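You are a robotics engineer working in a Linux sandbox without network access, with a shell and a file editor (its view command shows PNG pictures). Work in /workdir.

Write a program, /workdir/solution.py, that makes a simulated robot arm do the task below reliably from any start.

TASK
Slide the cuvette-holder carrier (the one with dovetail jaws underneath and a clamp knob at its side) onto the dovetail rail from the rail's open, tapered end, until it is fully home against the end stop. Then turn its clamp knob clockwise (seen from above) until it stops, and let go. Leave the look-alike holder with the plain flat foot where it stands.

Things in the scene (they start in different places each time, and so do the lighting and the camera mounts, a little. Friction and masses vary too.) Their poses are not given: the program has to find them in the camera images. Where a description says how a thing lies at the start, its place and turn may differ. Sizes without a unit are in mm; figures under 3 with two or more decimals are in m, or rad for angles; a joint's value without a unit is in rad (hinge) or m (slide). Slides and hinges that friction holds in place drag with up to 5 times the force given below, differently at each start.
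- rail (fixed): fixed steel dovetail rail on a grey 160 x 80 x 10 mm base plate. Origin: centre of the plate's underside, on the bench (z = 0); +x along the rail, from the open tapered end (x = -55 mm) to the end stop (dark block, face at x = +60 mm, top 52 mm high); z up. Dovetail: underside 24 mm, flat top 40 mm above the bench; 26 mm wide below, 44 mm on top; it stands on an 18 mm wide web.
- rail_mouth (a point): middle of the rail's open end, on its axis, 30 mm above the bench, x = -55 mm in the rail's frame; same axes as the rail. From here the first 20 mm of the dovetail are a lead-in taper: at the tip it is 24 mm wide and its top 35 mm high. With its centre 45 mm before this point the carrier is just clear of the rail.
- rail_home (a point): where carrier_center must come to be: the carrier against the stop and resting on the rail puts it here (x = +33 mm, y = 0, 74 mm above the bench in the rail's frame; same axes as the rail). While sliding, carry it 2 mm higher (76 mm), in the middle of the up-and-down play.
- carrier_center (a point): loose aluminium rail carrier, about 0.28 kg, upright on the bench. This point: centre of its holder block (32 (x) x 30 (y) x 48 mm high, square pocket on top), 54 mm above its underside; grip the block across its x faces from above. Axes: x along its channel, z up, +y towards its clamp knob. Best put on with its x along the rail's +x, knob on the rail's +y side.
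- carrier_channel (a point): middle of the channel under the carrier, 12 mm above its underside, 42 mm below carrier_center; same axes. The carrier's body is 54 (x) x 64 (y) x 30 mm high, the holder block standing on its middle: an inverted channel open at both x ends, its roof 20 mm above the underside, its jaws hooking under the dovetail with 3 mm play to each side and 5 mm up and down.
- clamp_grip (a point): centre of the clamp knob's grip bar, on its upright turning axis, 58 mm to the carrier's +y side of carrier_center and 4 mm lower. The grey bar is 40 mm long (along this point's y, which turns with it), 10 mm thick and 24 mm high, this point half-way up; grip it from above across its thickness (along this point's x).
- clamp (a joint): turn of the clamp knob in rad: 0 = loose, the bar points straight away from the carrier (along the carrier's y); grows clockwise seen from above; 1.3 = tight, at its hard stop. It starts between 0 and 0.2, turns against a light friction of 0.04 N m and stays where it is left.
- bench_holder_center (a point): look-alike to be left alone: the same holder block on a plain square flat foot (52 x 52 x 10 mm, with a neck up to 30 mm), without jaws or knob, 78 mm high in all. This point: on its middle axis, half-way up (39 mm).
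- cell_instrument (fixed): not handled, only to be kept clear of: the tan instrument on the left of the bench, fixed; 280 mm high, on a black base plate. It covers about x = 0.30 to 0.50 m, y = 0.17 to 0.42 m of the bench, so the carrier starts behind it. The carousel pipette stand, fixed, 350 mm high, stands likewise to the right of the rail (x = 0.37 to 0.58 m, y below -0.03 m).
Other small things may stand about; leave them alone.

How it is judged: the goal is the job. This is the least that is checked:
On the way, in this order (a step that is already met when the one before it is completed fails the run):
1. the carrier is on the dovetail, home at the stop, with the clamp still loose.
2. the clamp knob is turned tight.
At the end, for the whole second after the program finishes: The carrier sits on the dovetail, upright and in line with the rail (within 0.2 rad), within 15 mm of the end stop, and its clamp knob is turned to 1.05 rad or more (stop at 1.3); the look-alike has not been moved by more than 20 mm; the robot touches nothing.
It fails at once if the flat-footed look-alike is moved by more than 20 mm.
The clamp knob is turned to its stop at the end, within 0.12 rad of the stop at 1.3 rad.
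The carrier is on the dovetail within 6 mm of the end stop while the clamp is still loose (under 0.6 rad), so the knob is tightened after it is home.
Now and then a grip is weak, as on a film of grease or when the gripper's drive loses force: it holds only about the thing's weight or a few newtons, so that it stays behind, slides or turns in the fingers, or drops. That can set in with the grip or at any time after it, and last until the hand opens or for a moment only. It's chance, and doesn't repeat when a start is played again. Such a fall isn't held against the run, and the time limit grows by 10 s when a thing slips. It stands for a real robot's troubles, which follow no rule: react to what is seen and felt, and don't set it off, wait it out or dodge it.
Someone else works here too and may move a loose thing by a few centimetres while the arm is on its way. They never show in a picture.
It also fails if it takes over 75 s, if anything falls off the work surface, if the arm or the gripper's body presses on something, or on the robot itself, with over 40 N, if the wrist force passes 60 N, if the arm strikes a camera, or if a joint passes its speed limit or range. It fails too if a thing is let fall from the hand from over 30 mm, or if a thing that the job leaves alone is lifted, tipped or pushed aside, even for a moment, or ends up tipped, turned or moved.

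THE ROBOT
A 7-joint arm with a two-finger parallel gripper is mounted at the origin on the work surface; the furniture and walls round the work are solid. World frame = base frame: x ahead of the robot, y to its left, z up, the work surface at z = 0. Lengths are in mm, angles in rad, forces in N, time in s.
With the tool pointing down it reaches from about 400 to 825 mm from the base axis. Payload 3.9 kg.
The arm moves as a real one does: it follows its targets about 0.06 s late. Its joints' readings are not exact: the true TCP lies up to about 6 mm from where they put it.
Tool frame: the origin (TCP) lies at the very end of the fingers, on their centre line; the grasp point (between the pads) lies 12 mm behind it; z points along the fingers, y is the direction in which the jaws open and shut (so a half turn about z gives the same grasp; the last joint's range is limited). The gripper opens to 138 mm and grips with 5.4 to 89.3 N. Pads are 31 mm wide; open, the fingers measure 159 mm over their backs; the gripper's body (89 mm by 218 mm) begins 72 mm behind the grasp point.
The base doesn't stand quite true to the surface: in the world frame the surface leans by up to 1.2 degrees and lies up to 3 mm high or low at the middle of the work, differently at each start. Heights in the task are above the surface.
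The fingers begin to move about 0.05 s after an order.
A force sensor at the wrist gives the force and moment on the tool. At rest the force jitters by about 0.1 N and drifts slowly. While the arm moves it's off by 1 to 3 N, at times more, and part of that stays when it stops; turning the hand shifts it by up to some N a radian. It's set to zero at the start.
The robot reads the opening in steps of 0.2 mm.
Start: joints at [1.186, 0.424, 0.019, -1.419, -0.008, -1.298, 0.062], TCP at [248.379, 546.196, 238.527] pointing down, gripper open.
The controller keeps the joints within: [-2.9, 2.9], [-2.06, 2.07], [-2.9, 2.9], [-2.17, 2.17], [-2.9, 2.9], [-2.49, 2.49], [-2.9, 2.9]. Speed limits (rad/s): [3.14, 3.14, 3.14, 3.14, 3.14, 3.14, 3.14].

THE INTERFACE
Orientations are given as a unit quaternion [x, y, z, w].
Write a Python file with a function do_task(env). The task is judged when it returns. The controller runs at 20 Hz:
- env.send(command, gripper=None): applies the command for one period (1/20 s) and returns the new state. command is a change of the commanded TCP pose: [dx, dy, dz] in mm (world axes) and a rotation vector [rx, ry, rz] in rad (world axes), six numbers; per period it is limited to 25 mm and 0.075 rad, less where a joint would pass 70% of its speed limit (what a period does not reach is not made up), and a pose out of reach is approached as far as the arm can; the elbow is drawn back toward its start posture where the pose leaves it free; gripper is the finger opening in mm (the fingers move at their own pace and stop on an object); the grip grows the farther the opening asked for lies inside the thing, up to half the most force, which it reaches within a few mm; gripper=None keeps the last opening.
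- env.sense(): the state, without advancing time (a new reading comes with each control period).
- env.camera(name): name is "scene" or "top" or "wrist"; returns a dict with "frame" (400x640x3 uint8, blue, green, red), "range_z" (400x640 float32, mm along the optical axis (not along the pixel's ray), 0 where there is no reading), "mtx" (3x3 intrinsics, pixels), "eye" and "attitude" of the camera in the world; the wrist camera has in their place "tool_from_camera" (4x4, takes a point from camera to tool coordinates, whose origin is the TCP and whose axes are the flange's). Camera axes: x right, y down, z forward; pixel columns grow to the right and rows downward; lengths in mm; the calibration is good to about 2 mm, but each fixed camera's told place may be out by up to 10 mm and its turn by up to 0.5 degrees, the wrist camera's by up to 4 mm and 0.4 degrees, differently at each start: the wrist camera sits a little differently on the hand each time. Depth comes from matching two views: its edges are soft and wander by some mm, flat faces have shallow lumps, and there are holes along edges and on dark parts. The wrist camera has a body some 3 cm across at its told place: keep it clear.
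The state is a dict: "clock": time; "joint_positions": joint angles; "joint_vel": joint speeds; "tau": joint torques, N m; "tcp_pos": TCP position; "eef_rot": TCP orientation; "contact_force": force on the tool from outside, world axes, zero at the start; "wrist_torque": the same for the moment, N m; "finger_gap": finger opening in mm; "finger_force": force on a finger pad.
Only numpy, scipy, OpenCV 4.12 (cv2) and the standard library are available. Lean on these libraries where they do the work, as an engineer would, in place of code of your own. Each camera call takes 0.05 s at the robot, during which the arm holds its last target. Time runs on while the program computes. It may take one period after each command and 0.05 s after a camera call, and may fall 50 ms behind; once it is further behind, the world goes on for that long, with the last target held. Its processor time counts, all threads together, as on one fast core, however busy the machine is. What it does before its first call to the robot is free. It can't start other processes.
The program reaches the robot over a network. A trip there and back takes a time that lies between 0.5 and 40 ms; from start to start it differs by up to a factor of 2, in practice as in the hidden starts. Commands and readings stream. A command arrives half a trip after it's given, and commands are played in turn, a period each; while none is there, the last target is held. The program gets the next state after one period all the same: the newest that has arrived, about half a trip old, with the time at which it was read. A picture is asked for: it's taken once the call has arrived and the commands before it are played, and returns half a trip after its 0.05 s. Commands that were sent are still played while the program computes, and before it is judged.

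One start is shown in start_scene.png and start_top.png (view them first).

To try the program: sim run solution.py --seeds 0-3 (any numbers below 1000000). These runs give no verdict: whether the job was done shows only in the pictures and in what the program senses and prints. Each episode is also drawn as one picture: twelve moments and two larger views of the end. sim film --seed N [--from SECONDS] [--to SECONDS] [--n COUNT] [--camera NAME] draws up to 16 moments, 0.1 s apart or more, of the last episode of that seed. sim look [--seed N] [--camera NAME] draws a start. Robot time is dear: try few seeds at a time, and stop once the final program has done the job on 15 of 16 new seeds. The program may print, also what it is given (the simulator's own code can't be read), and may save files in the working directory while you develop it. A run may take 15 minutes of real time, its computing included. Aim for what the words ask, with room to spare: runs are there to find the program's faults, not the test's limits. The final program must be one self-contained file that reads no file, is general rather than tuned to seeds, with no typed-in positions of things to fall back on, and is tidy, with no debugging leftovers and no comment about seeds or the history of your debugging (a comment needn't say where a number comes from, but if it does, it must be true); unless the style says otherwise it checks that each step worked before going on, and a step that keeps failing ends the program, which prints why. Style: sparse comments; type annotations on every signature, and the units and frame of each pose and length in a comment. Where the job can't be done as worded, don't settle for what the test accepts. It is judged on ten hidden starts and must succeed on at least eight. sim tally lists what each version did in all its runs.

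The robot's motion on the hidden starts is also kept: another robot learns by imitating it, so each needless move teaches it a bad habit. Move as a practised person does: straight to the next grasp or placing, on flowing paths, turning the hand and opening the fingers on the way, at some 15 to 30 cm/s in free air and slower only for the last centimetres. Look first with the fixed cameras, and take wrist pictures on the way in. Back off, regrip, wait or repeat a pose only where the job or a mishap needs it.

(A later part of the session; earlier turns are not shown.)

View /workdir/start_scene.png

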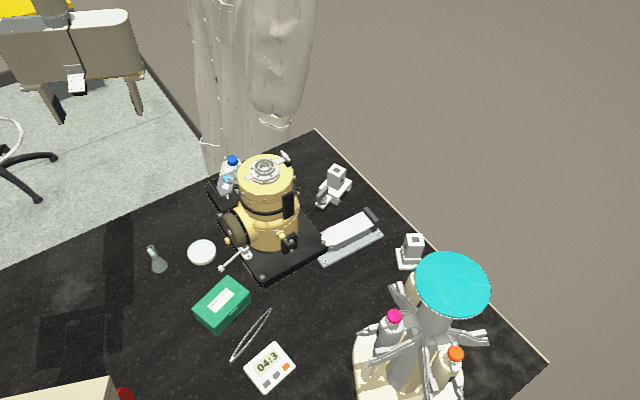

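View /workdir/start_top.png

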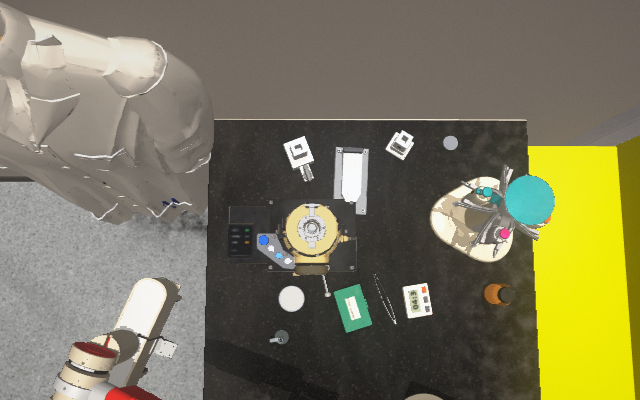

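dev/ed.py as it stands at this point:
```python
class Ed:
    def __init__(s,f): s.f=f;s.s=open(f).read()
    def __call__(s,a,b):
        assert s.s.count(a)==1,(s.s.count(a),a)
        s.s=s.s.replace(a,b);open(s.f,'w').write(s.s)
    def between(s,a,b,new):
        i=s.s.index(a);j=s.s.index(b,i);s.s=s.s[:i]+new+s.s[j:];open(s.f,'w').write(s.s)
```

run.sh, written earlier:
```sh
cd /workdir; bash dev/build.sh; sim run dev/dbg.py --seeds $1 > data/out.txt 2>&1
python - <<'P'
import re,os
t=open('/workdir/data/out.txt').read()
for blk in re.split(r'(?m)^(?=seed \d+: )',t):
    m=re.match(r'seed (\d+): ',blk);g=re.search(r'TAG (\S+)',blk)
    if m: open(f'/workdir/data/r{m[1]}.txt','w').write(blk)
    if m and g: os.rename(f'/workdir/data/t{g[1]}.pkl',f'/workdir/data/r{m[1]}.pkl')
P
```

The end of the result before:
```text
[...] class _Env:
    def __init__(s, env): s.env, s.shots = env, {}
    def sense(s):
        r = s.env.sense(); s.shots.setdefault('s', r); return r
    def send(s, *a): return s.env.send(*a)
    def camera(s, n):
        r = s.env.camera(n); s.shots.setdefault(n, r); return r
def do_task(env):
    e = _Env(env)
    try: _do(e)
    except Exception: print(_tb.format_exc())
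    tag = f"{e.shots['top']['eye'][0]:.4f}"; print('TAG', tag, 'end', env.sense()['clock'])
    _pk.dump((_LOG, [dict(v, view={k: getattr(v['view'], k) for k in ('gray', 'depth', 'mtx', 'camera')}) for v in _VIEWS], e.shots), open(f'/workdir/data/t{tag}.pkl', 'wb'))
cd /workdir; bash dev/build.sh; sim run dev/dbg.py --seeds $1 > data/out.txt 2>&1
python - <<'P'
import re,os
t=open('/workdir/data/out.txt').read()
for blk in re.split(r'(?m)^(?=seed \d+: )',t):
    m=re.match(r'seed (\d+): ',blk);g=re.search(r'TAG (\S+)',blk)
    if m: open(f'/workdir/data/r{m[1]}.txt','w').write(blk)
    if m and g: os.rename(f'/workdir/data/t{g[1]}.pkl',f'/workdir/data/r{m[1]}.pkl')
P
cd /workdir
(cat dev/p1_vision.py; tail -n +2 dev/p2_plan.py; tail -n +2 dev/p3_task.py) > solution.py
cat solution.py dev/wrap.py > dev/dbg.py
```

```bash
cd /workdir; sed -n 318,500p dev/p1_vision.py; sed -n 1,135p dev/p2_plan.py; cat dev/t8.py
```

View /workdir/start_scene.png

```text
    visible = behind > -6 if by_depth else abs(behind) < 6 + 16 * view.blur(point[0])
    good = visible & (slope.max(1) > 6) & (abs(steps[peak]) < reach)
    return point[good], normal[good], np.sum((view.camera[:3, 3] - point) * normal, 1)[good]


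def refine(view: View, model: Model, guess: Array, tilt_sigma: float = 0.002) -> Array:
    """Fit a part's pose to the picture's edges and depth; tilt_sigma (rad) holds its tilt to the guess."""
    current = guess
    sharp = view.blur(guess[:3, 3]) < 0.5
    prior = np.diag(1 / np.array([tilt_sigma, tilt_sigma, 0.1, 5, 5, 5 if sharp else 0.01]))
    # Depth steps ignore shadows and draw the fit in; steps in grey level then make it exact.
    rounds = [(12, 4.0), (8, 2.5), (6, 1.5), (3, 1.0), (3, 0.8), (2, 0.6), (2, 0.6)] if sharp else [(2, 3.0)] * 3
    for reach, scale in rounds:
        rotation, centre = current[:3, :3], transform(current, model.anchor / 2)
        point, normal = transform(current, model.surface[:, :3]), model.surface[:, 3:] @ rotation.T
        pixels, depth = view.project(point)
        behind, _ = view.probe(point)
        ray = point - view.camera[:3, 3]
        incidence = np.sum(ray * normal, 1) / depth
        good = (incidence < -0.2) & (abs(behind) < 4 + 3 * scale) & sharp
        faces = point[good], normal[good], (behind * incidence)[good]
        edges = np.c_[transform(current, model.edges[:, :3]), model.edges[:, 3:] @ rotation.T]
        point, normal, gap = (np.concatenate(pair) for pair in zip(faces, edge_offsets(view, edges, reach, reach > 3)))
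        weight = np.where(np.arange(len(gap)) < good.sum(), 1.8, 1) / (1 + (gap / scale) ** 2)
        jacobian = np.c_[np.cross(point - centre, normal), normal] * weight[:, None]
        drift = np.r_[Rotation.from_matrix(guess[:3, :3] @ rotation.T).as_rotvec(), 0, 0, 0]
        step = np.linalg.lstsq(np.r_[jacobian, prior], np.r_[gap * weight, prior @ drift], rcond=None)[0]
        current = rigid(Rotation.from_rotvec(step[:3]), centre + step[3:]) @ pose(-centre) @ current
    return current


def true_mount(shot: dict[str, Any], gap: float) -> Array:
    """The wrist camera's pose in the tool frame, corrected so that the open fingers appear where they are."""
    told = shot["tool_from_camera"]
    x, y, z = View.of(shot, told).points(1).T
    inner, front = [], []
    for side in (-1, 1):
        inner.append(np.median(y[(abs(z + 64) < 8) & (abs(side * y - gap / 2 - 3) < 7) & (abs(x - 3) < 5)]))
        front.append(np.median(x[(abs(z + 40) < 25) & (abs(y - inner[-1] - 4 * side) < 2) & (abs(x - 15.5) < 8)]))
    return pose(np.nan_to_num([15.5 - np.mean(front), -np.mean(inner), 0])) @ told


def fixed_view(shot: dict[str, Any]) -> View:
    return View.of(shot, rigid(Rotation.from_quat(shot["attitude"]), shot["eye"]))


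def registered(top: View, wrist: View) -> tuple[View, Bench]:
    """The top view moved to agree with the wrist view, whose place is known better, and the bench in it."""
    points = top.points(3)
    bench = Bench.fit(points[points[:, 0] < np.percentile(points[abs(points[:, 2]) < 30, 0], 95)])
    near = wrist.points(3)
    near = near[abs(near[:, 2]) < 120]
    heights = Bench.fit(near).height(near)
    near, heights = near[heights > -10], heights[heights > -10]
    rise = np.median(bench.height(near) - heights)
    near[:, 2] += heights - bench.height(near)
    shifts = lattice(np.arange(-24, 25, 2), np.arange(-24, 25, 2), [0])
    behind, _ = top.probe((unique_cells(near, 6) - shifts[:, None]).astype(np.float32))
    shift = shifts[np.nanmean(np.minimum(abs(behind), 15) ** 2, 1).argmin()] + (0, 0, rise)
    return replace(top, camera=pose(shift) @ top.camera), Bench(bench.plane + (0, 0, rise))
from p1_vision import *


# ---------------------------------------------------------------- clearance

# A hand configuration is (x, y, z, yaw, lean, roll): the TCP in the world (mm) and z-y-x Euler angles from
# pointing down. Yaw is the heading of the camera's side; a positive lean tips the hand towards that side.
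DOWN = np.diag([1.0, -1.0, -1.0])
METRIC = np.array([1, 1, 1, 200, 300, 300.0])  # mm of travel that a unit of each coordinate counts as
INSTRUMENT_HEIGHT = 280.0  # mm


def hand_poses(configs: Array) -> Array:
    flat = configs.reshape(-1, 6)
    poses = np.tile(np.eye(4), (len(flat), 1, 1))
    poses[:, :3, :3] = Rotation.from_euler("ZYX", flat[:, 3:]).as_matrix() @ DOWN
    poses[:, :3, 3] = flat[:, :3]
    return poses.reshape(*configs.shape[:-1], 4, 4)


def hand_configs(poses: Array) -> Array:
    """Inverse of hand_poses, with the yaw in the turn that the last joint can reach."""
    flat = poses.reshape(-1, 4, 4)
    angles = Rotation.from_matrix(flat[:, :3, :3] @ DOWN).as_euler("ZYX")
    bearing = np.arctan2(flat[:, 1, 3], flat[:, 0, 3])
    angles[:, 0] = bearing + (angles[:, 0] - bearing + np.pi) % (2 * np.pi) - np.pi
    return np.c_[flat[:, :3, 3], angles].reshape(*poses.shape[:-2], 6)


def balls(centres: Array, radius: float) -> Array:
    return np.c_[centres, np.full(len(centres), radius)]


def hand_balls(gap: float) -> Array:
    """Rows of centre (tool frame) and radius, mm, that cover the hand at a finger opening."""
    edges = np.r_[lattice((-18, 18), np.linspace(-96, 96, 9), [-99]), lattice([0], (-97, 97), [-99]),
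                  lattice((-18, 18), (-96, 96), (-125, -155, -186))]
    return np.vstack([
        balls(lattice((-10.5, 10.5), (-gap / 2 - 5, gap / 2 + 5), (-5, -20, -40, -65)), 6),  # fingers
        balls(lattice([0], np.linspace(-78, 78, 7), (-120, -145, -170)), 31),  # body
        balls(edges, 13),  # its edges
        balls(np.array([(-43.0, -5, -108)]), 17),  # connector
        balls(np.array([(81.0, -10, -184), (50, -10, -184)]), 22),  # wrist camera
        balls(lattice([0], [0], (-215, -250, -285)), 32)])  # flange


# Rows of centre (carrier frame) and radius, mm.
BAR_BALLS = balls(lattice([0], (58, 73), (43, 50, 57)), 5.5)
CARRIER_BALLS = np.vstack([balls(lattice((-22, 0, 22), (-27, 0, 27), [5]), 6),
                           balls(lattice((-22, 22), (-27, 27), [25]), 6),
                           balls(lattice((-7, 7), (48, 65), [24]), 6), BAR_BALLS])


def arm_model(poses: Array) -> tuple[Array, Array]:
    """For TCP poses: world centres (mm) of balls of 46 mm radius along the wrist and forearm, and the room
    left before the elbow and the last joint reach their limits, scaled to count like a clearance in mm."""
    wrist = poses[..., :3, 3] - 343 * poses[..., :3, 2]
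    forearm = wrist * (1, 1, 0)
    forearm = 0.89 * forearm / np.linalg.norm(forearm, axis=-1, keepdims=True) - (0, 0, 0.45)
    axis = np.cross(forearm, poses[..., :3, 2])
    axis /= np.linalg.norm(axis, axis=-1, keepdims=True)
    last_joint = np.arctan2(np.sum(axis * poses[..., :3, 0], -1), -np.sum(axis * poses[..., :3, 1], -1))
    elbow_room = np.linalg.norm(wrist - (0, 0, 234), axis=-1) - 434
    centres = [wrist + s * axis for s in (0, 30, 62)] + [wrist + 41 * axis - s * forearm for s in (60, 120, 180)]
    return np.stack(centres, -2), np.stack([elbow_room, 100 * (2.78 - abs(last_joint))], -1)


def block_distance(block: Array, points: Array) -> Array:
    """Signed distance (mm) of world points from a holder block, posed like a carrier, and what is under it."""
    x, y, z = np.moveaxis(transform(np.linalg.inv(block), points), -1, 0)
    x, y, z = abs(x) - 16, abs(y) - 15, z - BLOCK_TOP
    return (np.sqrt(x.clip(0) ** 2 + y.clip(0) ** 2 + z.clip(0) ** 2)
            + np.maximum(np.maximum(x, y), z).clip(max=0))


class Obstacles:
    """A height map of the bench with its signed distance field, and the holder blocks that stand on it."""
    CELL = 5.0  # mm
    CORNER = np.array([210.0, -190.0, -10.0])  # world x, y and height above the bench of the first cell, mm
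    SHAPE = (112, 164, 88)

    def __init__(self, bench: Bench, points: Array, blocks: list[Array]) -> None:
        self.bench, self.blocks = bench, blocks
        heights = self.raster(points)
        unseen = np.isinf(heights)
        nearest = ndimage.distance_transform_edt(unseen, return_distances=False, return_indices=True)
        behind_wall = ndimage.maximum_filter(heights, 5)[tuple(nearest)] > 420
        heights = np.maximum(np.where(unseen & behind_wall, 600, heights), 0)
        self.heights = np.where(unseen, ndimage.grey_closing(heights, size=5), heights)
        self.field = self.distances()

    def raster(self, points: Array) -> Array:
        cells = np.rint((points[:, :2] - self.CORNER[:2]) / self.CELL).astype(int)
        inside = np.all((cells >= 0) & (cells < self.SHAPE[:2]), 1)
        heights, raised = np.full(self.SHAPE[:2], -np.inf), self.bench.height(points[inside])
        np.maximum.at(heights, tuple(cells[inside].T), np.where(raised > 8, raised, 0))
        return heights

    def add(self, points: Array) -> None:
        self.heights = np.maximum(self.heights, self.raster(points))
        self.field = self.distances()

    def distances(self) -> Array:
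        # The cameras show less of the instrument than its stated height, so tall things count as that high.
        heights = np.where(self.heights > 150, np.maximum(self.heights, INSTRUMENT_HEIGHT), self.heights)
        levels = self.CORNER[2] + self.CELL * np.arange(self.SHAPE[2])
        above = (levels[:, None, None] - heights).astype(np.float32)
        solid = (above <= 0).astype(np.uint8)
        outer = np.array([cv2.distanceTransform(1 - layer, cv2.DIST_L2, 5) for layer in solid]).clip(0, 40)
        inner = np.array([cv2.distanceTransform(layer, cv2.DIST_L2, 5) for layer in solid]).clip(0, 40)
        level = outer ** 2
        squared = level.copy()
        for drop in range(1, 15):
            np.minimum(squared[drop:], level[:-drop] + (drop - 0.5) ** 2, out=squared[drop:])
        outer = np.minimum(self.CELL * np.sqrt(squared), above)
        return np.where(solid, np.maximum(self.CELL * (1 - inner), above), outer).transpose(1, 2, 0).copy()

    def mapped(self, points: Array) -> Array:
        """Signed distance (mm) of world points (n x 3) from the height map."""
        index = (np.c_[points[:, :2], self.bench.height(points)] - self.CORNER).T / self.CELL
        return ndimage.map_coordinates(self.field, index, order=1, mode="nearest")

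    def distance(self, points: Array, standing: Sequence[Array] = ()) -> Array:
        """Signed distance (mm) of world points from the map, its blocks and those of standing carriers.

        Blocks are known more exactly than the map, so they count as 4 mm farther off.
        """
        flat = points.reshape(-1, 3)
        result = self.mapped(flat)
        low = np.flatnonzero(flat[:, 2] < 160)
        for block in (*self.blocks, *standing):
            result[low] = np.minimum(result[low], block_distance(block, flat[low]) + 4)
        return result.reshape(points.shape[:-1])

    def gaps(self, poses: Array, shape: Array, standing: Sequence[Array] = ()) -> Array:
from p3_task import *
import pickle,time,sys
np.set_printoptions(precision=2,suppress=True,linewidth=200)
class Fake:
    def __init__(s,i): s.d=pickle.load(open(f'data/s{i}.pkl','rb'))
    def sense(s): return s.d['s']
    def camera(s,n): return s.d[n]
def desc(g): return np.degrees(hand_configs(pose((1,0,0))@g.hand)[3:5]).round().astype(int)
def pstat(j,p,shape,st=()):
    c=j.obstacles.clearances(hand_poses(p),shape,st);return f'[min {c[:,:len(hand_balls(3))].min():.0f}/{c[8:-8].min():.0f} zmax {p[:,2].max():.0f} len {np.linalg.norm(np.diff(p[:,:3],axis=0),axis=1).sum():.0f}/{np.linalg.norm(p[0,:3]-p[-1,:3]):.0f} T {len(timed((p,260)))*.05:.1f} {j.planner.dbg}]'
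if __name__=='__main__':
  for i in map(int,sys.argv[1:]) if sys.argv[1:] else range(30):
    t=time.process_time();j=Job(Fake(i));print(f'{i:2d} init {time.process_time()-t:.2f} nb {len(j.obstacles.blocks)}')
    while not j.is_home():
        t=time.process_time();leg=j.choose_leg();t1=time.process_time();g=leg.grasp
        hov=j.hover_over(j.carrier@g.hand);s=j.robot.config
        if s[2]<200: s=j.hover_over(j.robot.target)
        p=j.planner.path(s,hov,hand_balls(g.opening),[j.carrier],sinks=True);t2=time.process_time()
        o=f'   {desc(g)} choose {t1-t:.2f} path {t2-t1:.2f} '+pstat(j,p,hand_balls(g.opening))+' pick %.0f'%j.obstacles.clearances(j.carrier@g.hand,hand_balls(g.opening)).min()
        if j.place_on_rail() is None:
            goal=pose((0,0,14))@leg.rest if leg.rest is not None else on_rail(j.rail,ENTRY_X,leg.facing)
            shape=np.r_[hand_balls(g.width), np.c_[transform(np.linalg.inv(g.hand), CARRIER_BALLS[:, :3]), CARRIER_BALLS[:, 3]]]
            p=j.planner.path(raised(hand_configs(j.carrier@g.hand),14),hand_configs(goal@g.hand),shape,rises=True,sinks=leg.rest is not None,carrying=True);o+=' carry'+pstat(j,p,shape)+'%.2f'%(time.process_time()-t2)
        if leg.rest is not None: j.carrier=leg.rest;j.rests+=1;o+=f' REST {leg.rest[:2,3].round()}'
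        else:
            x0=ENTRY_X if j.place_on_rail() is None else j.place_on_rail()[0];pl=np.array([on_rail(j.rail,x,leg.facing) for x in np.linspace(x0,leg.end,20)])
            o+=f' slide to {leg.end:.0f} cl {j.obstacles.clearances(pl@g.hand,hand_balls(g.opening)).min():.0f} bar {j.obstacles.gaps(pl,BAR_BALLS).min():.0f}'+(' REVERSED' if leg.facing else '');j.carrier=on_rail(j.rail,leg.end,leg.facing,20)
        j.robot.target=j.carrier@g.hand;print(o)
    g=j.planner.knob_grasp(j.carrier,.1,j.robot.config);print('   knob',desc(g),'%.0f'%j.obstacles.clearances(np.array([j.carrier@pose((0,58,0),-a)@g.hand for a in np.linspace(.1,1.4,14)]),hand_balls(g.opening),[j.carrier]).min())
```

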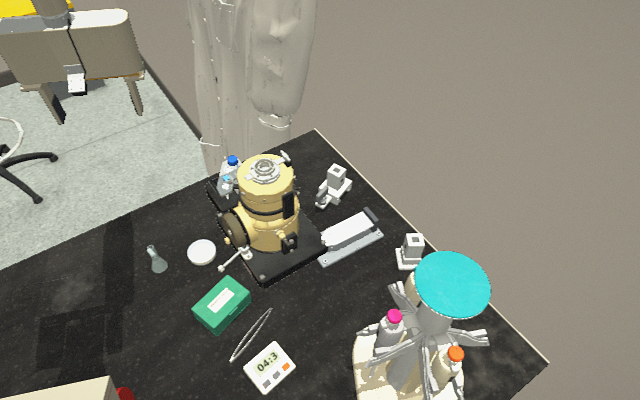

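```bash
cd /workdir; export OMP_NUM_THREADS=1 OPENBLAS_NUM_THREADS=1; cd dev; python - <<'E'
from ed import Ed
r=Ed('p2_plan.py'); r("0.003 * short.clip(0) ** 2 + 0.06 * (short - 12)","0.004 * short.clip(0) ** 2 + 0.15 * (short - 11)")
E
cd ..; python dev/t8.py
```

```text
 0 init 0.43 nb 1
   [ 0 -8] choose 0.02 path 0.10 [min 20/20 zmax 238 len 487/469 T 3.0 [(610, 27), (610, 35)]] pick 20 carry[min 6/12 zmax 119 len 256/201 T 2.0 [(525, 51), (526, 43)]]0.18 slide to 33 cl 6 bar 23
   knob [ 35 -20] 6
 1 init 0.28 nb 1
   [90 12] choose 0.16 path 0.09 [min 12/14 zmax 232 len 467/444 T 2.9 [(586, 21), (584, 30)]] pick 12 carry[min 12/12 zmax 82 len 54/34 T 1.5 [(263, 13), (262, 25)]]0.08 REST [581. 251.]
   [ 90 -12] choose 0.02 path 0.05 [min 13/16 zmax 112 len 23/5 T 1.3 [(150, 9), (150, 17)]] pick 13 carry[min 13/1 zmax 121 len 293/150 T 2.6 [(3381, 37), (3391, 41)]]0.15 slide to -14 cl 13 bar -1
   [ 0 -4] choose 0.02 path 0.07 [min 20/20 zmax 131 len 38/4 T 2.0 [(335, 22), (335, 19)]] pick 28 slide to 33 cl 18 bar 42
   knob [20  0] 9
 2 init 0.28 nb 1
   [90  0] choose 0.02 path 0.09 [min 14/18 zmax 232 len 472/459 T 3.2 [(697, 30), (700, 26)]] pick 14 carry[min 14/15 zmax 150 len 428/313 T 3.2 [(1356, 35), (1211, 27)]]0.12 slide to 33 cl 23 bar 17
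   knob [90  0] 17
 3 init 0.31 nb 1
   [90  8] choose 0.03 path 0.07 [min 15/18 zmax 238 len 286/281 T 2.1 [(350, 19), (350, 20)]] pick 9 carry[min 8/5 zmax 159 len 560/291 T 3.9 [(4442, 44), (4366, 57)]]0.19 slide to 33 cl 8 bar 37 REVERSED
   knob [-180    0] 9
 4 init 0.26 nb 1
   [ 0 16] choose 0.18 path 0.10 [min -1/9 zmax 238 len 449/379 T 3.1 [(1371, 23), (1358, 34)]] pick -3 carry[min -2/1 zmax 96 len 147/87 T 2.5 [(5540, 19), (5629, 49)]]0.13 REST [588. 322.]
   [  0 -20] choose 0.03 path 0.06 [min 4/8 zmax 124 len 115/7 T 1.8 [(1546, 16), (1904, 22)]] pick 7 carry[min -6/-3 zmax 153 len 525/187 T 5.7 [(33105, 54), (40488, 17)]]0.14 slide to -4 cl -6 bar 24 REVERSED
   [-90 -16] choose 0.02 path 0.12 [min 16/3 zmax 135 len 40/5 T 2.0 [(1008, 50), (1011, 29)]] pick 16 slide to 33 cl 14 bar 37 REVERSED
   knob [-90  -8] 20
 5 init 0.27 nb 1
   [-180    0] choose 0.13 path 0.08 [min 17/18 zmax 238 len 488/460 T 2.8 [(566, 15), (567, 30)]] pick 17 carry[min 17/13 zmax 82 len 47/23 T 1.4 [(232, 13), (231, 27)]]0.09 REST [581. 238.]
   [90  4] choose 0.02 path 0.05 [min 16/20 zmax 111 len 20/1 T 2.0 [(334, 13), (334, 16)]] pick 16 carry[min 16/15 zmax 114 len 280/209 T 3.0 [(973, 31), (974, 32)]]0.13 slide to 33 cl 14 bar 34
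   knob [90 -4] 11
 6 init 0.33 nb 1
   [ 0 12] choose 0.13 path 0.07 [min 6/12 zmax 238 len 453/418 T 3.0 [(642, 17), (642, 22)]] pick 2 carry[min -2/6 zmax 127 len 347/256 T 2.5 [(1828, 24), (1831, 38)]]0.12 REST [399.  54.]
   [ 90 -16] choose 0.02 path 0.06 [min 21/21 zmax 126 len 25/4 T 2.1 [(364, 15), (364, 18)]] pick 13 carry[min 28/8 zmax 102 len 119/93 T 1.5 [(1346, 23), (1341, 38)]]0.12 slide to 33 cl 25 bar -0
   knob [90  0] 7
 7 init 0.29 nb 1
   [-180   -4] choose 0.12 path 0.06 [min 19/19 zmax 238 len 352/340 T 2.1 [(383, 12), (382, 20)]] pick 15 carry[min 16/10 zmax 89 len 78/63 T 1.5 [(325, 20), (324, 54)]]0.14 REST [571. 366.]
   [90 -4] choose 0.03 path 0.12 [min 15/15 zmax 225 len 257/1 T 2.6 [(539, 53), (475, 26)]] pick 19 carry[min 13/9 zmax 235 len 538/301 T 3.2 [(2252, 48), (2027, 35)]]0.17 slide to 33 cl 12 bar 40 REVERSED
   knob [-90  16] 16
 8 init 0.37 nb 1
   [90 12] choose 0.02 path 0.16 [min 6/15 zmax 242 len 594/539 T 3.4 [(795, 45), (780, 45)]] pick 6 carry[min 6/11 zmax 124 len 327/271 T 2.4 [(714, 30), (716, 48)]]0.16 slide to 33 cl 14 bar 35
   knob [90  0] 19
 9 init 0.28 nb 1
   [-180    8] choose 0.16 path 0.10 [min 15/16 zmax 232 len 427/410 T 2.5 [(482, 20), (483, 33)]] pick 15 carry[min 15/13 zmax 78 len 84/68 T 1.2 [(181, 14), (181, 31)]]0.10 REST [587. 252.]
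   [-90 -12] choose 0.04 path 0.12 [min 13/13 zmax 112 len 195/3 T 2.3 [(467, 20), (527, 52)]] pick 13 carry[min 13/12 zmax 116 len 223/175 T 1.8 [(442, 24), (442, 32)]]0.12 slide to 33 cl 15 bar 40 REVERSED
   knob [-90  -4] 17
10 init 0.30 nb 1
   [-180    4] choose 0.04 path 0.06 [min 11/18 zmax 232 len 303/300 T 2.1 [(377, 14), (378, 15)]] pick 10 carry[min 11/2 zmax 141 len 408/297 T 3.2 [(2684, 44), (2674, 51)]]0.21 slide to -14 cl 15 bar 44 REVERSED
   [180 -12] choose 0.02 path 0.06 [min 18/23 zmax 130 len 19/4 T 1.2 [(99, 9), (99, 20)]] pick 27 slide to 33 cl 19 bar 39 REVERSED
   knob [-145  -16] 7
11 init 0.33 nb 1
   [ 0 16] choose 0.13 path 0.11 [min 14/17 zmax 239 len 584/538 T 3.3 [(713, 38), (715, 26)]] pick 14 carry[min 11/11 zmax 80 len 127/88 T 1.7 [(542, 18), (513, 51)]]0.14 REST [623. 161.]
   [-90  -4] choose 0.04 path 0.14 [min 12/19 zmax 110 len 95/5 T 2.1 [(398, 47), (398, 31)]] pick 23 carry[min 18/12 zmax 121 len 280/215 T 2.1 [(555, 22), (555, 29)]]0.12 slide to 33 cl 18 bar 40 REVERSED
   knob [-90  24] 6
12 init 0.32 nb 1
   [ 0 -8] choose 0.02 path 0.06 [min 20/20 zmax 235 len 365/361 T 2.1 [(385, 9), (382, 18)]] pick 20 carry[min 4/10 zmax 157 len 418/312 T 2.7 [(1163, 65), (1053, 30)]]0.20 slide to 33 cl 4 bar 19
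   knob [ 35 -16] 7
13 init 0.28 nb 1
   [0 0] choose 0.02 path 0.06 [min 19/19 zmax 232 len 404/395 T 2.3 [(419, 10), (420, 22)]] pick 21 carry[min 11/10 zmax 154 len 365/261 T 2.6 [(1025, 36), (1015, 54)]]0.17 slide to 33 cl 8 bar 8
   knob [ 90 -12] 1
14 init 0.37 nb 1
   [90 -4] choose 0.02 path 0.13 [min 12/15 zmax 233 len 524/450 T 3.2 [(675, 51), (675, 29)]] pick 12 carry[min 12/11 zmax 122 len 301/240 T 2.1 [(665, 27), (660, 32)]]0.13 slide to 33 cl 20 bar 12
   knob [90  0] 8
15 init 0.30 nb 1
   [-180   12] choose 0.16 path 0.09 [min 14/18 zmax 232 len 494/456 T 3.1 [(638, 20), (641, 32)]] pick 14 carry[min 14/13 zmax 81 len 91/70 T 1.8 [(467, 12), (462, 42)]]0.11 REST [590. 179.]
   [90 -8] choose 0.02 path 0.07 [min 22/22 zmax 114 len 24/3 T 2.1 [(346, 14), (346, 22)]] pick 30 carry[min 18/6 zmax 127 len 261/169 T 2.9 [(2068, 46), (1907, 36)]]0.19 slide to 33 cl 17 bar 2
   knob [90  0] 8
16 init 0.32 nb 1
   [180 -24] choose 0.21 path 0.11 [min 10/19 zmax 246 len 538/444 T 3.2 [(691, 29), (690, 30)]] pick 10 carry[min 12/4 zmax 128 len 218/157 T 2.1 [(871, 22), (866, 50)]]0.16 REST [470.  85.]
   [180 -12] choose 0.03 path 0.04 [min 34/38 zmax 124 len 15/4 T 1.0 [(78, 8), (78, 16)]] pick 46 carry[min 4/10 zmax 101 len 92/62 T 2.5 [(1070, 25), (977, 38)]]0.14 slide to 33 cl 4 bar 38 REVERSED
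   knob [-145  -16] 2
17 init 0.34 nb 1
   [0 4] choose 0.02 path 0.14 [min 18/18 zmax 239 len 595/487 T 4.0 [(953, 51), (909, 23)]] pick 11 carry[min 6/13 zmax 87 len 115/100 T 2.3 [(800, 26), (784, 32)]]0.14 slide to -14 cl 6 bar 46
   [  0 -16] choose 0.02 path 0.06 [min 8/16 zmax 134 len 24/5 T 1.2 [(126, 11), (126, 21)]] pick 20 slide to 33 cl 20 bar 44
   knob [ 35 -28] 4
18 init 0.33 nb 1
   [  0 -32] choose 0.17 path 0.12 [min 6/13 zmax 259 len 555/424 T 3.3 [(785, 37), (781, 30)]] pick 3 carry[min -2/-14 zmax 193 len 304/109 T 2.9 [(22050, 24), (22116, 37)]]0.13 REST [600. 166.]
   [90 -4] choose 0.02 path 0.09 [min 19/20 zmax 121 len 79/10 T 2.1 [(378, 31), (378, 17)]] pick 19 carry[min 19/11 zmax 128 len 260/188 T 2.2 [(917, 30), (918, 41)]]0.15 slide to 33 cl 21 bar 2
   knob [90  0] 5
19 init 0.31 nb 1
   [-180    0] choose 0.20 path 0.10 [min 19/19 zmax 232 len 474/458 T 3.0 [(601, 22), (600, 33)]] pick 26 carry[min 24/18 zmax 80 len 60/45 T 1.1 [(127, 9), (127, 26)]]0.08 REST [599. 306.]
   [90  4] choose 0.04 path 0.13 [min 16/16 zmax 218 len 250/2 T 2.5 [(498, 36), (475, 38)]] pick 18 carry[min 3/2 zmax 160 len 387/214 T 2.7 [(10145, 16), (10327, 16)]]0.07 slide to 33 cl 3 bar 41 REVERSED
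   knob [-180    0] 9
20 init 0.35 nb 1
   [90  8] choose 0.02 path 0.13 [min -9/7 zmax 249 len 666/454 T 4.2 [(5058, 32), (5086, 33)]] pick -9 carry[min -9/-5 zmax 187 len 362/137 T 3.6 [(9719, 25), (9700, 57)]]0.18 slide to 33 cl 19 bar 43
   knob [20 12] 8
21 init 0.29 nb 0
   [90 20] choose 0.13 path 0.08 [min -2/4 zmax 232 len 434/379 T 2.8 [(883, 17), (881, 26)]] pick -2 carry[min -6/-10 zmax 245 len 571/280 T 3.9 [(9056, 46), (9623, 32)]]0.15 REST [402.  43.]
   [90 -8] choose 0.02 path 0.05 [min 12/21 zmax 120 len 20/7 T 1.4 [(162, 9), (162, 15)]] pick 5 carry[min 11/7 zmax 97 len 102/84 T 1.2 [(973, 11), (979, 33)]]0.10 slide to 33 cl 11 bar 2
   knob [90  0] 10
22 init 0.29 nb 0
   [-180   12] choose 0.15 path 0.16 [min -7/5 zmax 238 len 567/460 T 3.6 [(1926, 31), (1921, 56)]] pick -10 carry[min -9/-1 zmax 161 len 327/155 T 2.9 [(7808, 14), (7471, 52)]]0.13 REST [403.  76.]
   [90 -4] choose 0.02 path 0.05 [min 13/25 zmax 113 len 27/3 T 2.1 [(350, 13), (350, 13)]] pick 19 carry[min 19/16 zmax 92 len 87/61 T 3.5 [(1083, 43), (1085, 56)]]0.17 slide to 33 cl 25 bar 17
   knob [90  0] 11
23 init 0.40 nb 1
   [ 0 12] choose 0.12 path 0.14 [min 2/9 zmax 230 len 363/331 T 2.6 [(630, 37), (630, 39)]] pick 2 carry[min 2/1 zmax 127 len 309/189 T 2.5 [(7003, 33), (7460, 31)]]0.13 slide to -14 cl 6 bar 1
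   [ 0 -8] choose 0.02 path 0.06 [min 6/14 zmax 144 len 26/4 T 1.2 [(137, 13), (137, 20)]] pick 28 slide to 33 cl 18 bar 43
   knob [ 35 -20] 6
24 init 0.28 nb 1
   [-180    4] choose 0.19 path 0.08 [min 13/15 zmax 232 len 413/399 T 2.4 [(445, 12), (445, 30)]] pick 13 carry[min 8/14 zmax 147 len 463/264 T 2.9 [(980, 22), (980, 26)]]0.10 REST [392.  88.]
   [-90 -32] choose 0.03 path 0.08 [min 8/21 zmax 122 len 68/10 T 2.2 [(415, 20), (414, 18)]] pick 8 carry[min 2/-6 zmax 114 len 141/86 T 1.9 [(10317, 13), (10610, 30)]]0.10 slide to 33 cl 2 bar 17 REVERSED
   knob [-90 -16] 19
25 init 0.30 nb 1
   [ 90 -16] choose 0.02 path 0.11 [min 18/18 zmax 247 len 545/472 T 3.2 [(686, 40), (692, 25)]] pick 14 carry[min 13/-14 zmax 152 len 364/206 T 3.1 [(15422, 36), (15809, 28)]]0.13 slide to 33 cl 7 bar 42
   knob [90 -8] 19
26 init 0.33 nb 1
   [ 90 -12] choose 0.02 path 0.13 [min 15/17 zmax 239 len 482/414 T 3.2 [(646, 52), (648, 28)]] pick 10 carry[min 9/5 zmax 131 len 344/269 T 2.7 [(2013, 18), (1963, 53)]]0.14 slide to -4 cl 9 bar 41
   [ 0 -8] choose 0.02 path 0.05 [min 14/21 zmax 133 len 27/3 T 2.0 [(338, 13), (338, 13)]] pick 14 slide to 33 cl 14 bar 45
   knob [ 35 -12] 9
27 init 0.30 nb 1
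   [-90   0] choose 0.02 path 0.12 [min 9/16 zmax 235 len 353/349 T 3.5 [(768, 35), (767, 35)]] pick 6 carry[min 9/1 zmax 232 len 503/237 T 3.2 [(5145, 52), (5046, 38)]]0.18 slide to -14 cl 15 bar -3
   [  0 -12] choose 0.02 path 0.05 [min 27/27 zmax 139 len 22/4 T 2.0 [(337, 12), (337, 15)]] pick 26 slide to 33 cl 26 bar 12
   knob [ 35 -20] -1
28 init 0.30 nb 1
   [-180   -4] choose 0.07 path 0.08 [min 6/11 zmax 232 len 417/407 T 2.6 [(492, 23), (492, 28)]] pick 6 carry[min 6/16 zmax 93 len 143/17 T 2.9 [(915, 82), (913, 44)]]0.23 REST [594. 362.]
   [-180   24] choose 0.03 path 0.07 [min 9/13 zmax 119 len 29/8 T 1.4 [(192, 11), (193, 25)]] pick 9 carry[min -11/-14 zmax 161 len 434/220 T 3.6 [(38966, 39), (42779, 15)]]0.12 slide to -14 cl -13 bar 35 REVERSED
   [-180    0] choose 0.02 path 0.08 [min 9/13 zmax 132 len 29/8 T 1.4 [(293, 13), (292, 34)]] pick 23 slide to 33 cl 23 bar 40 REVERSED
   knob [-90   0] 20
29 init 0.33 nb 1
   [90 12] choose 0.08 path 0.07 [min 10/14 zmax 232 len 388/369 T 2.5 [(507, 20), (507, 20)]] pick 4 carry[min 10/9 zmax 159 len 489/262 T 3.2 [(1616, 61), (1674, 57)]]0.23 REST [391.  85.]
   [0 8] choose 0.02 path 0.05 [min 10/20 zmax 120 len 61/3 T 2.0 [(355, 12), (355, 14)]] pick 20 carry[min 1/-4 zmax 122 len 215/148 T 2.1 [(10961, 17), (12579, 25)]]0.09 slide to -14 cl 1 bar -1
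   [  0 -12] choose 0.02 path 0.06 [min 12/20 zmax 138 len 20/4 T 1.2 [(121, 11), (121, 21)]] pick 29 slide to 33 cl 26 bar 40
   knob [ 35 -20] 6
```

```bash
cd /workdir; bash dev/run.sh 4,20,22,28; cat data/out.txt
```

```text
seed 4: ran (48.58 s, 2.45 s of it while the program computed)
  peaks (forces smoothed over 0.04 s; joint_speed as a share of its limit): {'wrist_N': 16.86, 'joint_speed': 0.59}
  printed:
       0.00- 0.00 choose_leg [ 0 16] end 33 facing 3.1 rest [591.78 321.75] | carrier [508.91 306.88   1.15] yaw -0.237 tilt [14.8   3.44]
       0.00- 4.08 go_to 
       4.15- 4.15 find_carrier [512.75 305.55   2.59] yaw -0.240 tilt [ 7.03 -0.36] rel [-65.44 132.58   1.18] yaw -0.120 tilt [-7.21 -3.02] score 0.67
       4.15- 5.35 take [ 0 16] gap 29.8 err [ 0.24 -0.62 -0.87] F [0.94 0.14 2.87]
       6.06- 6.06 find_held [ 1.46 -0.06 -0.51 -4.04 19.23 -0.87] score 0.63
       5.35- 8.36 carry 
       8.36- 9.01 set_down 
       9.16- 9.16 choose_leg [ 0 -4] end 33 facing 3.1 rest [613.21 289.19] | carrier [591.78 321.75  -0.12] yaw -1.285 tilt [14.3   3.69]
       9.16-12.30 go_to 
      12.36-12.36 find_carrier [595.28 315.77   1.98] yaw -1.284 tilt [ 5.08 -0.64] rel [ 15.27 152.63   1.79] yaw -1.164 tilt [-9.11 -3.53] score 0.85
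      12.36-13.56 take [ 0 -4] gap 29.8 err [-0.42  0.8  -0.09] F [1.03 0.99 0.73]
      14.22-14.22 find_held [-0.78 -0.13  0.12 -7.77  3.11  9.19] score 0.59
      13.56-16.77 carry 
      16.77-17.12 set_down 
      17.27-17.27 choose_leg [  0 -20] end -14 facing 3.1 rest None | carrier [613.21 289.19  -0.31] yaw 0.286 tilt [14.3   3.69]
      17.27-19.43 go_to 
      19.49-19.49 find_carrier [612.26 298.69   1.56] yaw 0.296 tilt [7.93 3.59] rel [ 34.17 137.71   1.59] yaw 0.416 tilt [-6.79  1.02] score 0.71
      19.49-20.69 take [  0 -20] gap 29.8 err [ 0.06 -0.26  0.4 ] F [0.36 0.66 0.43]
      21.27-21.27 find_held [-0.61 -0.09 -0.22 -3.15 -9.63 -3.77] score 0.51
      20.69-25.32 carry 
      25.77-25.77 find_held [-0.02  0.01 -0.29  4.32 11.45 -1.12] score 0.34
      25.83-25.83 find_held [ -0.01   0.13  -0.1    6.11  33.08 -16.58] score 0.33
      28.04-28.49 set_down 
      25.77-28.49 put_aside 
    28.6 s: the rail is not where it was expected
      28.64-28.64 choose_leg [  0 -20] end 5 facing 3.1 rest None | carrier [416.75  71.58   3.31] yaw 2.538 tilt [14.3   3.69]
      28.64-30.14 go_to 
      30.21-30.21 find_carrier [416.65  70.77   3.7 ] yaw 2.514 tilt [4.82 4.64] rel [-132.72 -112.01    0.48] yaw 2.634 tilt [-10.     1.68] score 0.78
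      30.21-31.41 take [  0 -20] gap 29.8 err [-0.06  0.27  0.41] F [ 0.93 -0.71  0.55]
      31.98-31.98 find_held [ 0.5  -0.08  0.47 -0.53  3.27 -2.47] score 0.54
      31.41-33.98 carry 
      34.09-34.09 find_held [ 0.06  0.12  0.13  4.64 -0.81 -0.88] score 0.45
      34.15-34.15 find_held [ 0.05 -0.07 -0.14 -3.73 -2.35  3.88] score 0.44
    37.7 s: unexpected contact of 21 N
      37.73-37.73 choose_leg [-180   20] end -4 facing 3.1 rest None | carrier [475.67 174.9   23.97] yaw 3.017 tilt [15.12  1.35]
      37.73-40.64 go_to 
    40.7 s: the carrier is not upright where it was expected
      40.71-40.71 choose_leg [-180   20] end -4 facing 3.1 rest None | carrier [475.67 174.9   23.97] yaw 3.017 tilt [15.12  1.35]
      40.71-42.82 go_to 
    42.9 s: the carrier is not upright where it was expected
      42.88-42.88 choose_leg [-180   20] end -4 facing 3.1 rest None | carrier [475.67 174.9   23.97] yaw 3.017 tilt [15.12  1.35]
      42.88-44.99 go_to 
    45.0 s: the carrier is not upright where it was expected
      45.05-45.05 choose_leg [-180   20] end -4 facing 3.1 rest None | carrier [475.67 174.9   23.97] yaw 3.017 tilt [15.12  1.35]
      45.05-47.16 go_to 
    47.2 s: the carrier is not upright where it was expected
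    Giving up: too many attempts
    TAG 377.0898 end 47.2667
seed 20: ran (7.57 s, 1.01 s of it while the program computed)
  peaks (forces smoothed over 0.04 s; joint_speed as a share of its limit): {'wrist_N': 2.16, 'joint_speed': 0.55}; upsets: ['carrier was moved 26 mm at 2.4 s']
  printed:
       0.00- 0.00 choose_leg [-90 -28] end 33 facing 0.0 rest None | carrier [464.55 167.     7.36] yaw -2.201 tilt [-8.96 17.92]
       0.00- 4.39 go_to 
    4.5 s: the carrier is not upright where it was expected
       4.46- 4.46 choose_leg [-90 -28] end 33 facing 0.0 rest None | carrier [464.55 167.     7.36] yaw -2.201 tilt [-8.96 17.92]
       4.46- 6.00 go_to 
       6.07- 6.07 find_carrier [438.94 177.83   7.42] yaw -2.214 tilt [-20.47  15.66] rel [-52.47 131.62   0.44] yaw -2.222 tilt [-10.18  -1.81] score 0.46
    6.1 s: no free place on the bench to set the carrier down
    6.1 s: no free place on the bench to set the carrier down
    6.1 s: no free place on the bench to set the carrier down
    6.1 s: no free place on the bench to set the carrier down
    6.1 s: no free place on the bench to set the carrier down
    Giving up: too many attempts
    TAG 350.2253 end 6.2667
seed 22: ran (35.17 s, 1.27 s of it while the program computed)
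  peaks (forces smoothed over 0.04 s; joint_speed as a share of its limit): {'wrist_N': 12.89, 'joint_speed': 0.46}
  printed:
       0.00- 0.00 choose_leg [-180   12] end 33 facing 0.0 rest [420.74  81.74] | carrier [501.19 199.36   1.15] yaw 2.833 tilt [7.53 4.81]
       0.00- 4.55 go_to 
       4.62- 4.62 find_carrier [503.87 194.23   1.09] yaw 2.878 tilt [-1.03  6.29] rel [-41.1  108.88  -0.09] yaw 2.848 tilt [-7.03  1.01] score 0.70
       4.62- 5.82 take [-180   12] gap 29.8 err [-0.72  1.09 -0.63] F [-0.18  0.58  2.42]
       6.36- 6.36 find_held [-0.06 -0.17 -0.25  2.99 -2.86 -2.98] score 0.62
       5.82- 9.06 carry 
       9.06- 9.61 set_down 
       9.76- 9.76 choose_leg [0 4] end 33 facing 0.0 rest None | carrier [420.74  81.74   2.3 ] yaw 2.833 tilt [6.08 5.59]
       9.76-13.98 go_to 
      14.05-14.05 find_carrier [419.04  83.99   2.29] yaw 2.838 tilt [4.89 1.68] rel [-129.12    1.17   -0.  ] yaw 2.808 tilt [-1.25 -3.77] score 0.86
      14.05-15.20 take [0 4] gap 29.8 err [-0.58 -0.23 -0.03] F [ 1.12 -0.3   0.28]
      15.41-15.46 set_down 
    15.6 s: the grip gave way at the lift
      15.61-15.61 choose_leg [0 4] end 33 facing 0.0 rest None | carrier [419.04  83.99   2.29] yaw 2.838 tilt [4.89 1.68]
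      15.61-17.73 go_to 
      17.78-17.78 find_carrier [419.16  84.05   2.25] yaw 2.838 tilt [4.52 2.  ] rel [-129.01    1.22   -0.04] yaw 2.808 tilt [-1.6  -3.44] score 0.84
      17.78-18.93 take [0 4] gap 29.8 err [-0.14 -0.13  0.19] F [ 0.34 -0.41  0.73]
      19.52-19.52 find_held [ 0.24  0.11  0.42 -1.9   2.29 -3.12] score 0.61
      18.93-23.82 carry 
      24.29-24.29 find_held [ 0.22  0.06  0.11  2.43 -1.3  -5.27] score 0.60
      24.29-24.29 find_rail [550.79  81.72   2.74] yaw 0.038 tilt [5.49 5.95] rel [-93.8    5.41  17.92] yaw 0.003 tilt [ 7.75 -0.07] score 0.60 0.62
      24.29-26.64 slide at [32.   -0.96 20.01] F [-5.34 -1.01 -1.83]
      26.79-29.39 go_to 
      29.45-29.45 find_knob clamp 0.043 [30.07 -0.15 18.32] yaw -0.017 tilt [0. 0.][1.79 0.4  0.06] score 0.98 0.30
      29.45-30.75 take [90  0] gap 9.9 err [-1.05 -0.33 -0.24] F [0.75 0.03 2.22]
      30.75-32.75 turn felt True F [-2.17 -1.2   3.78] shift [ 3.6   0.46 -0.2 ]
      33.87-33.87 find_knob clamp 1.319 [29.04  0.33 19.21] yaw -0.103 tilt [0. 0.][ 0.34  0.01 -0.32] score 1.00 0.63
    TAG 371.4196 end 33.8667
seed 28: ran (11.91 s, 1.13 s of it while the program computed)
  peaks (forces smoothed over 0.04 s; joint_speed as a share of its limit): {'wrist_N': 13.22, 'joint_speed': 0.37}
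  printed:
       0.00- 0.00 choose_leg [180  -8] end 33 facing 3.1 rest [589.65 343.74] | carrier [590.38 379.22   4.93] yaw -2.639 tilt [-12.38  -3.73]
       0.00- 3.28 go_to 
       3.35- 3.35 find_carrier [595.17 375.5    6.31] yaw -2.640 tilt [-25.41  -5.59] rel [ 15.92 200.2    1.47] yaw -2.527 tilt [-12.82  -4.24] score 0.81
       3.35- 4.50 take [180  -8] gap 29.8 err [ 0.05 -0.   -0.21] F [-0.88 -0.05  1.13]
       5.18- 5.18 find_held [-1.36 -0.06 -0.12 -1.19  2.44  4.7 ] score 0.57
       4.50- 9.03 carry 
       9.03- 9.28 set_down 
    9.4 s: no free place on the bench to set the carrier down
    9.4 s: no free place on the bench to set the carrier down
    9.4 s: no free place on the bench to set the carrier down
    9.4 s: no free place on the bench to set the carrier down
    9.4 s: no free place on the bench to set the carrier down
    9.4 s: no free place on the bench to set the carrier down
    Giving up: too many attempts
    TAG 314.5777 end 10.5917
seed 4 drawn, picture: /workdir/pics/film_43_4.png
seed 20 drawn, picture: /workdir/pics/film_43_20.png
seed 22 drawn, picture: /workdir/pics/film_43_22.png
seed 28 drawn, picture: /workdir/pics/film_43_28.png
4 run
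```

View /workdir/pics/film_43_4.png

View /workdir/pics/film_43_20.png

View /workdir/pics/film_43_28.png

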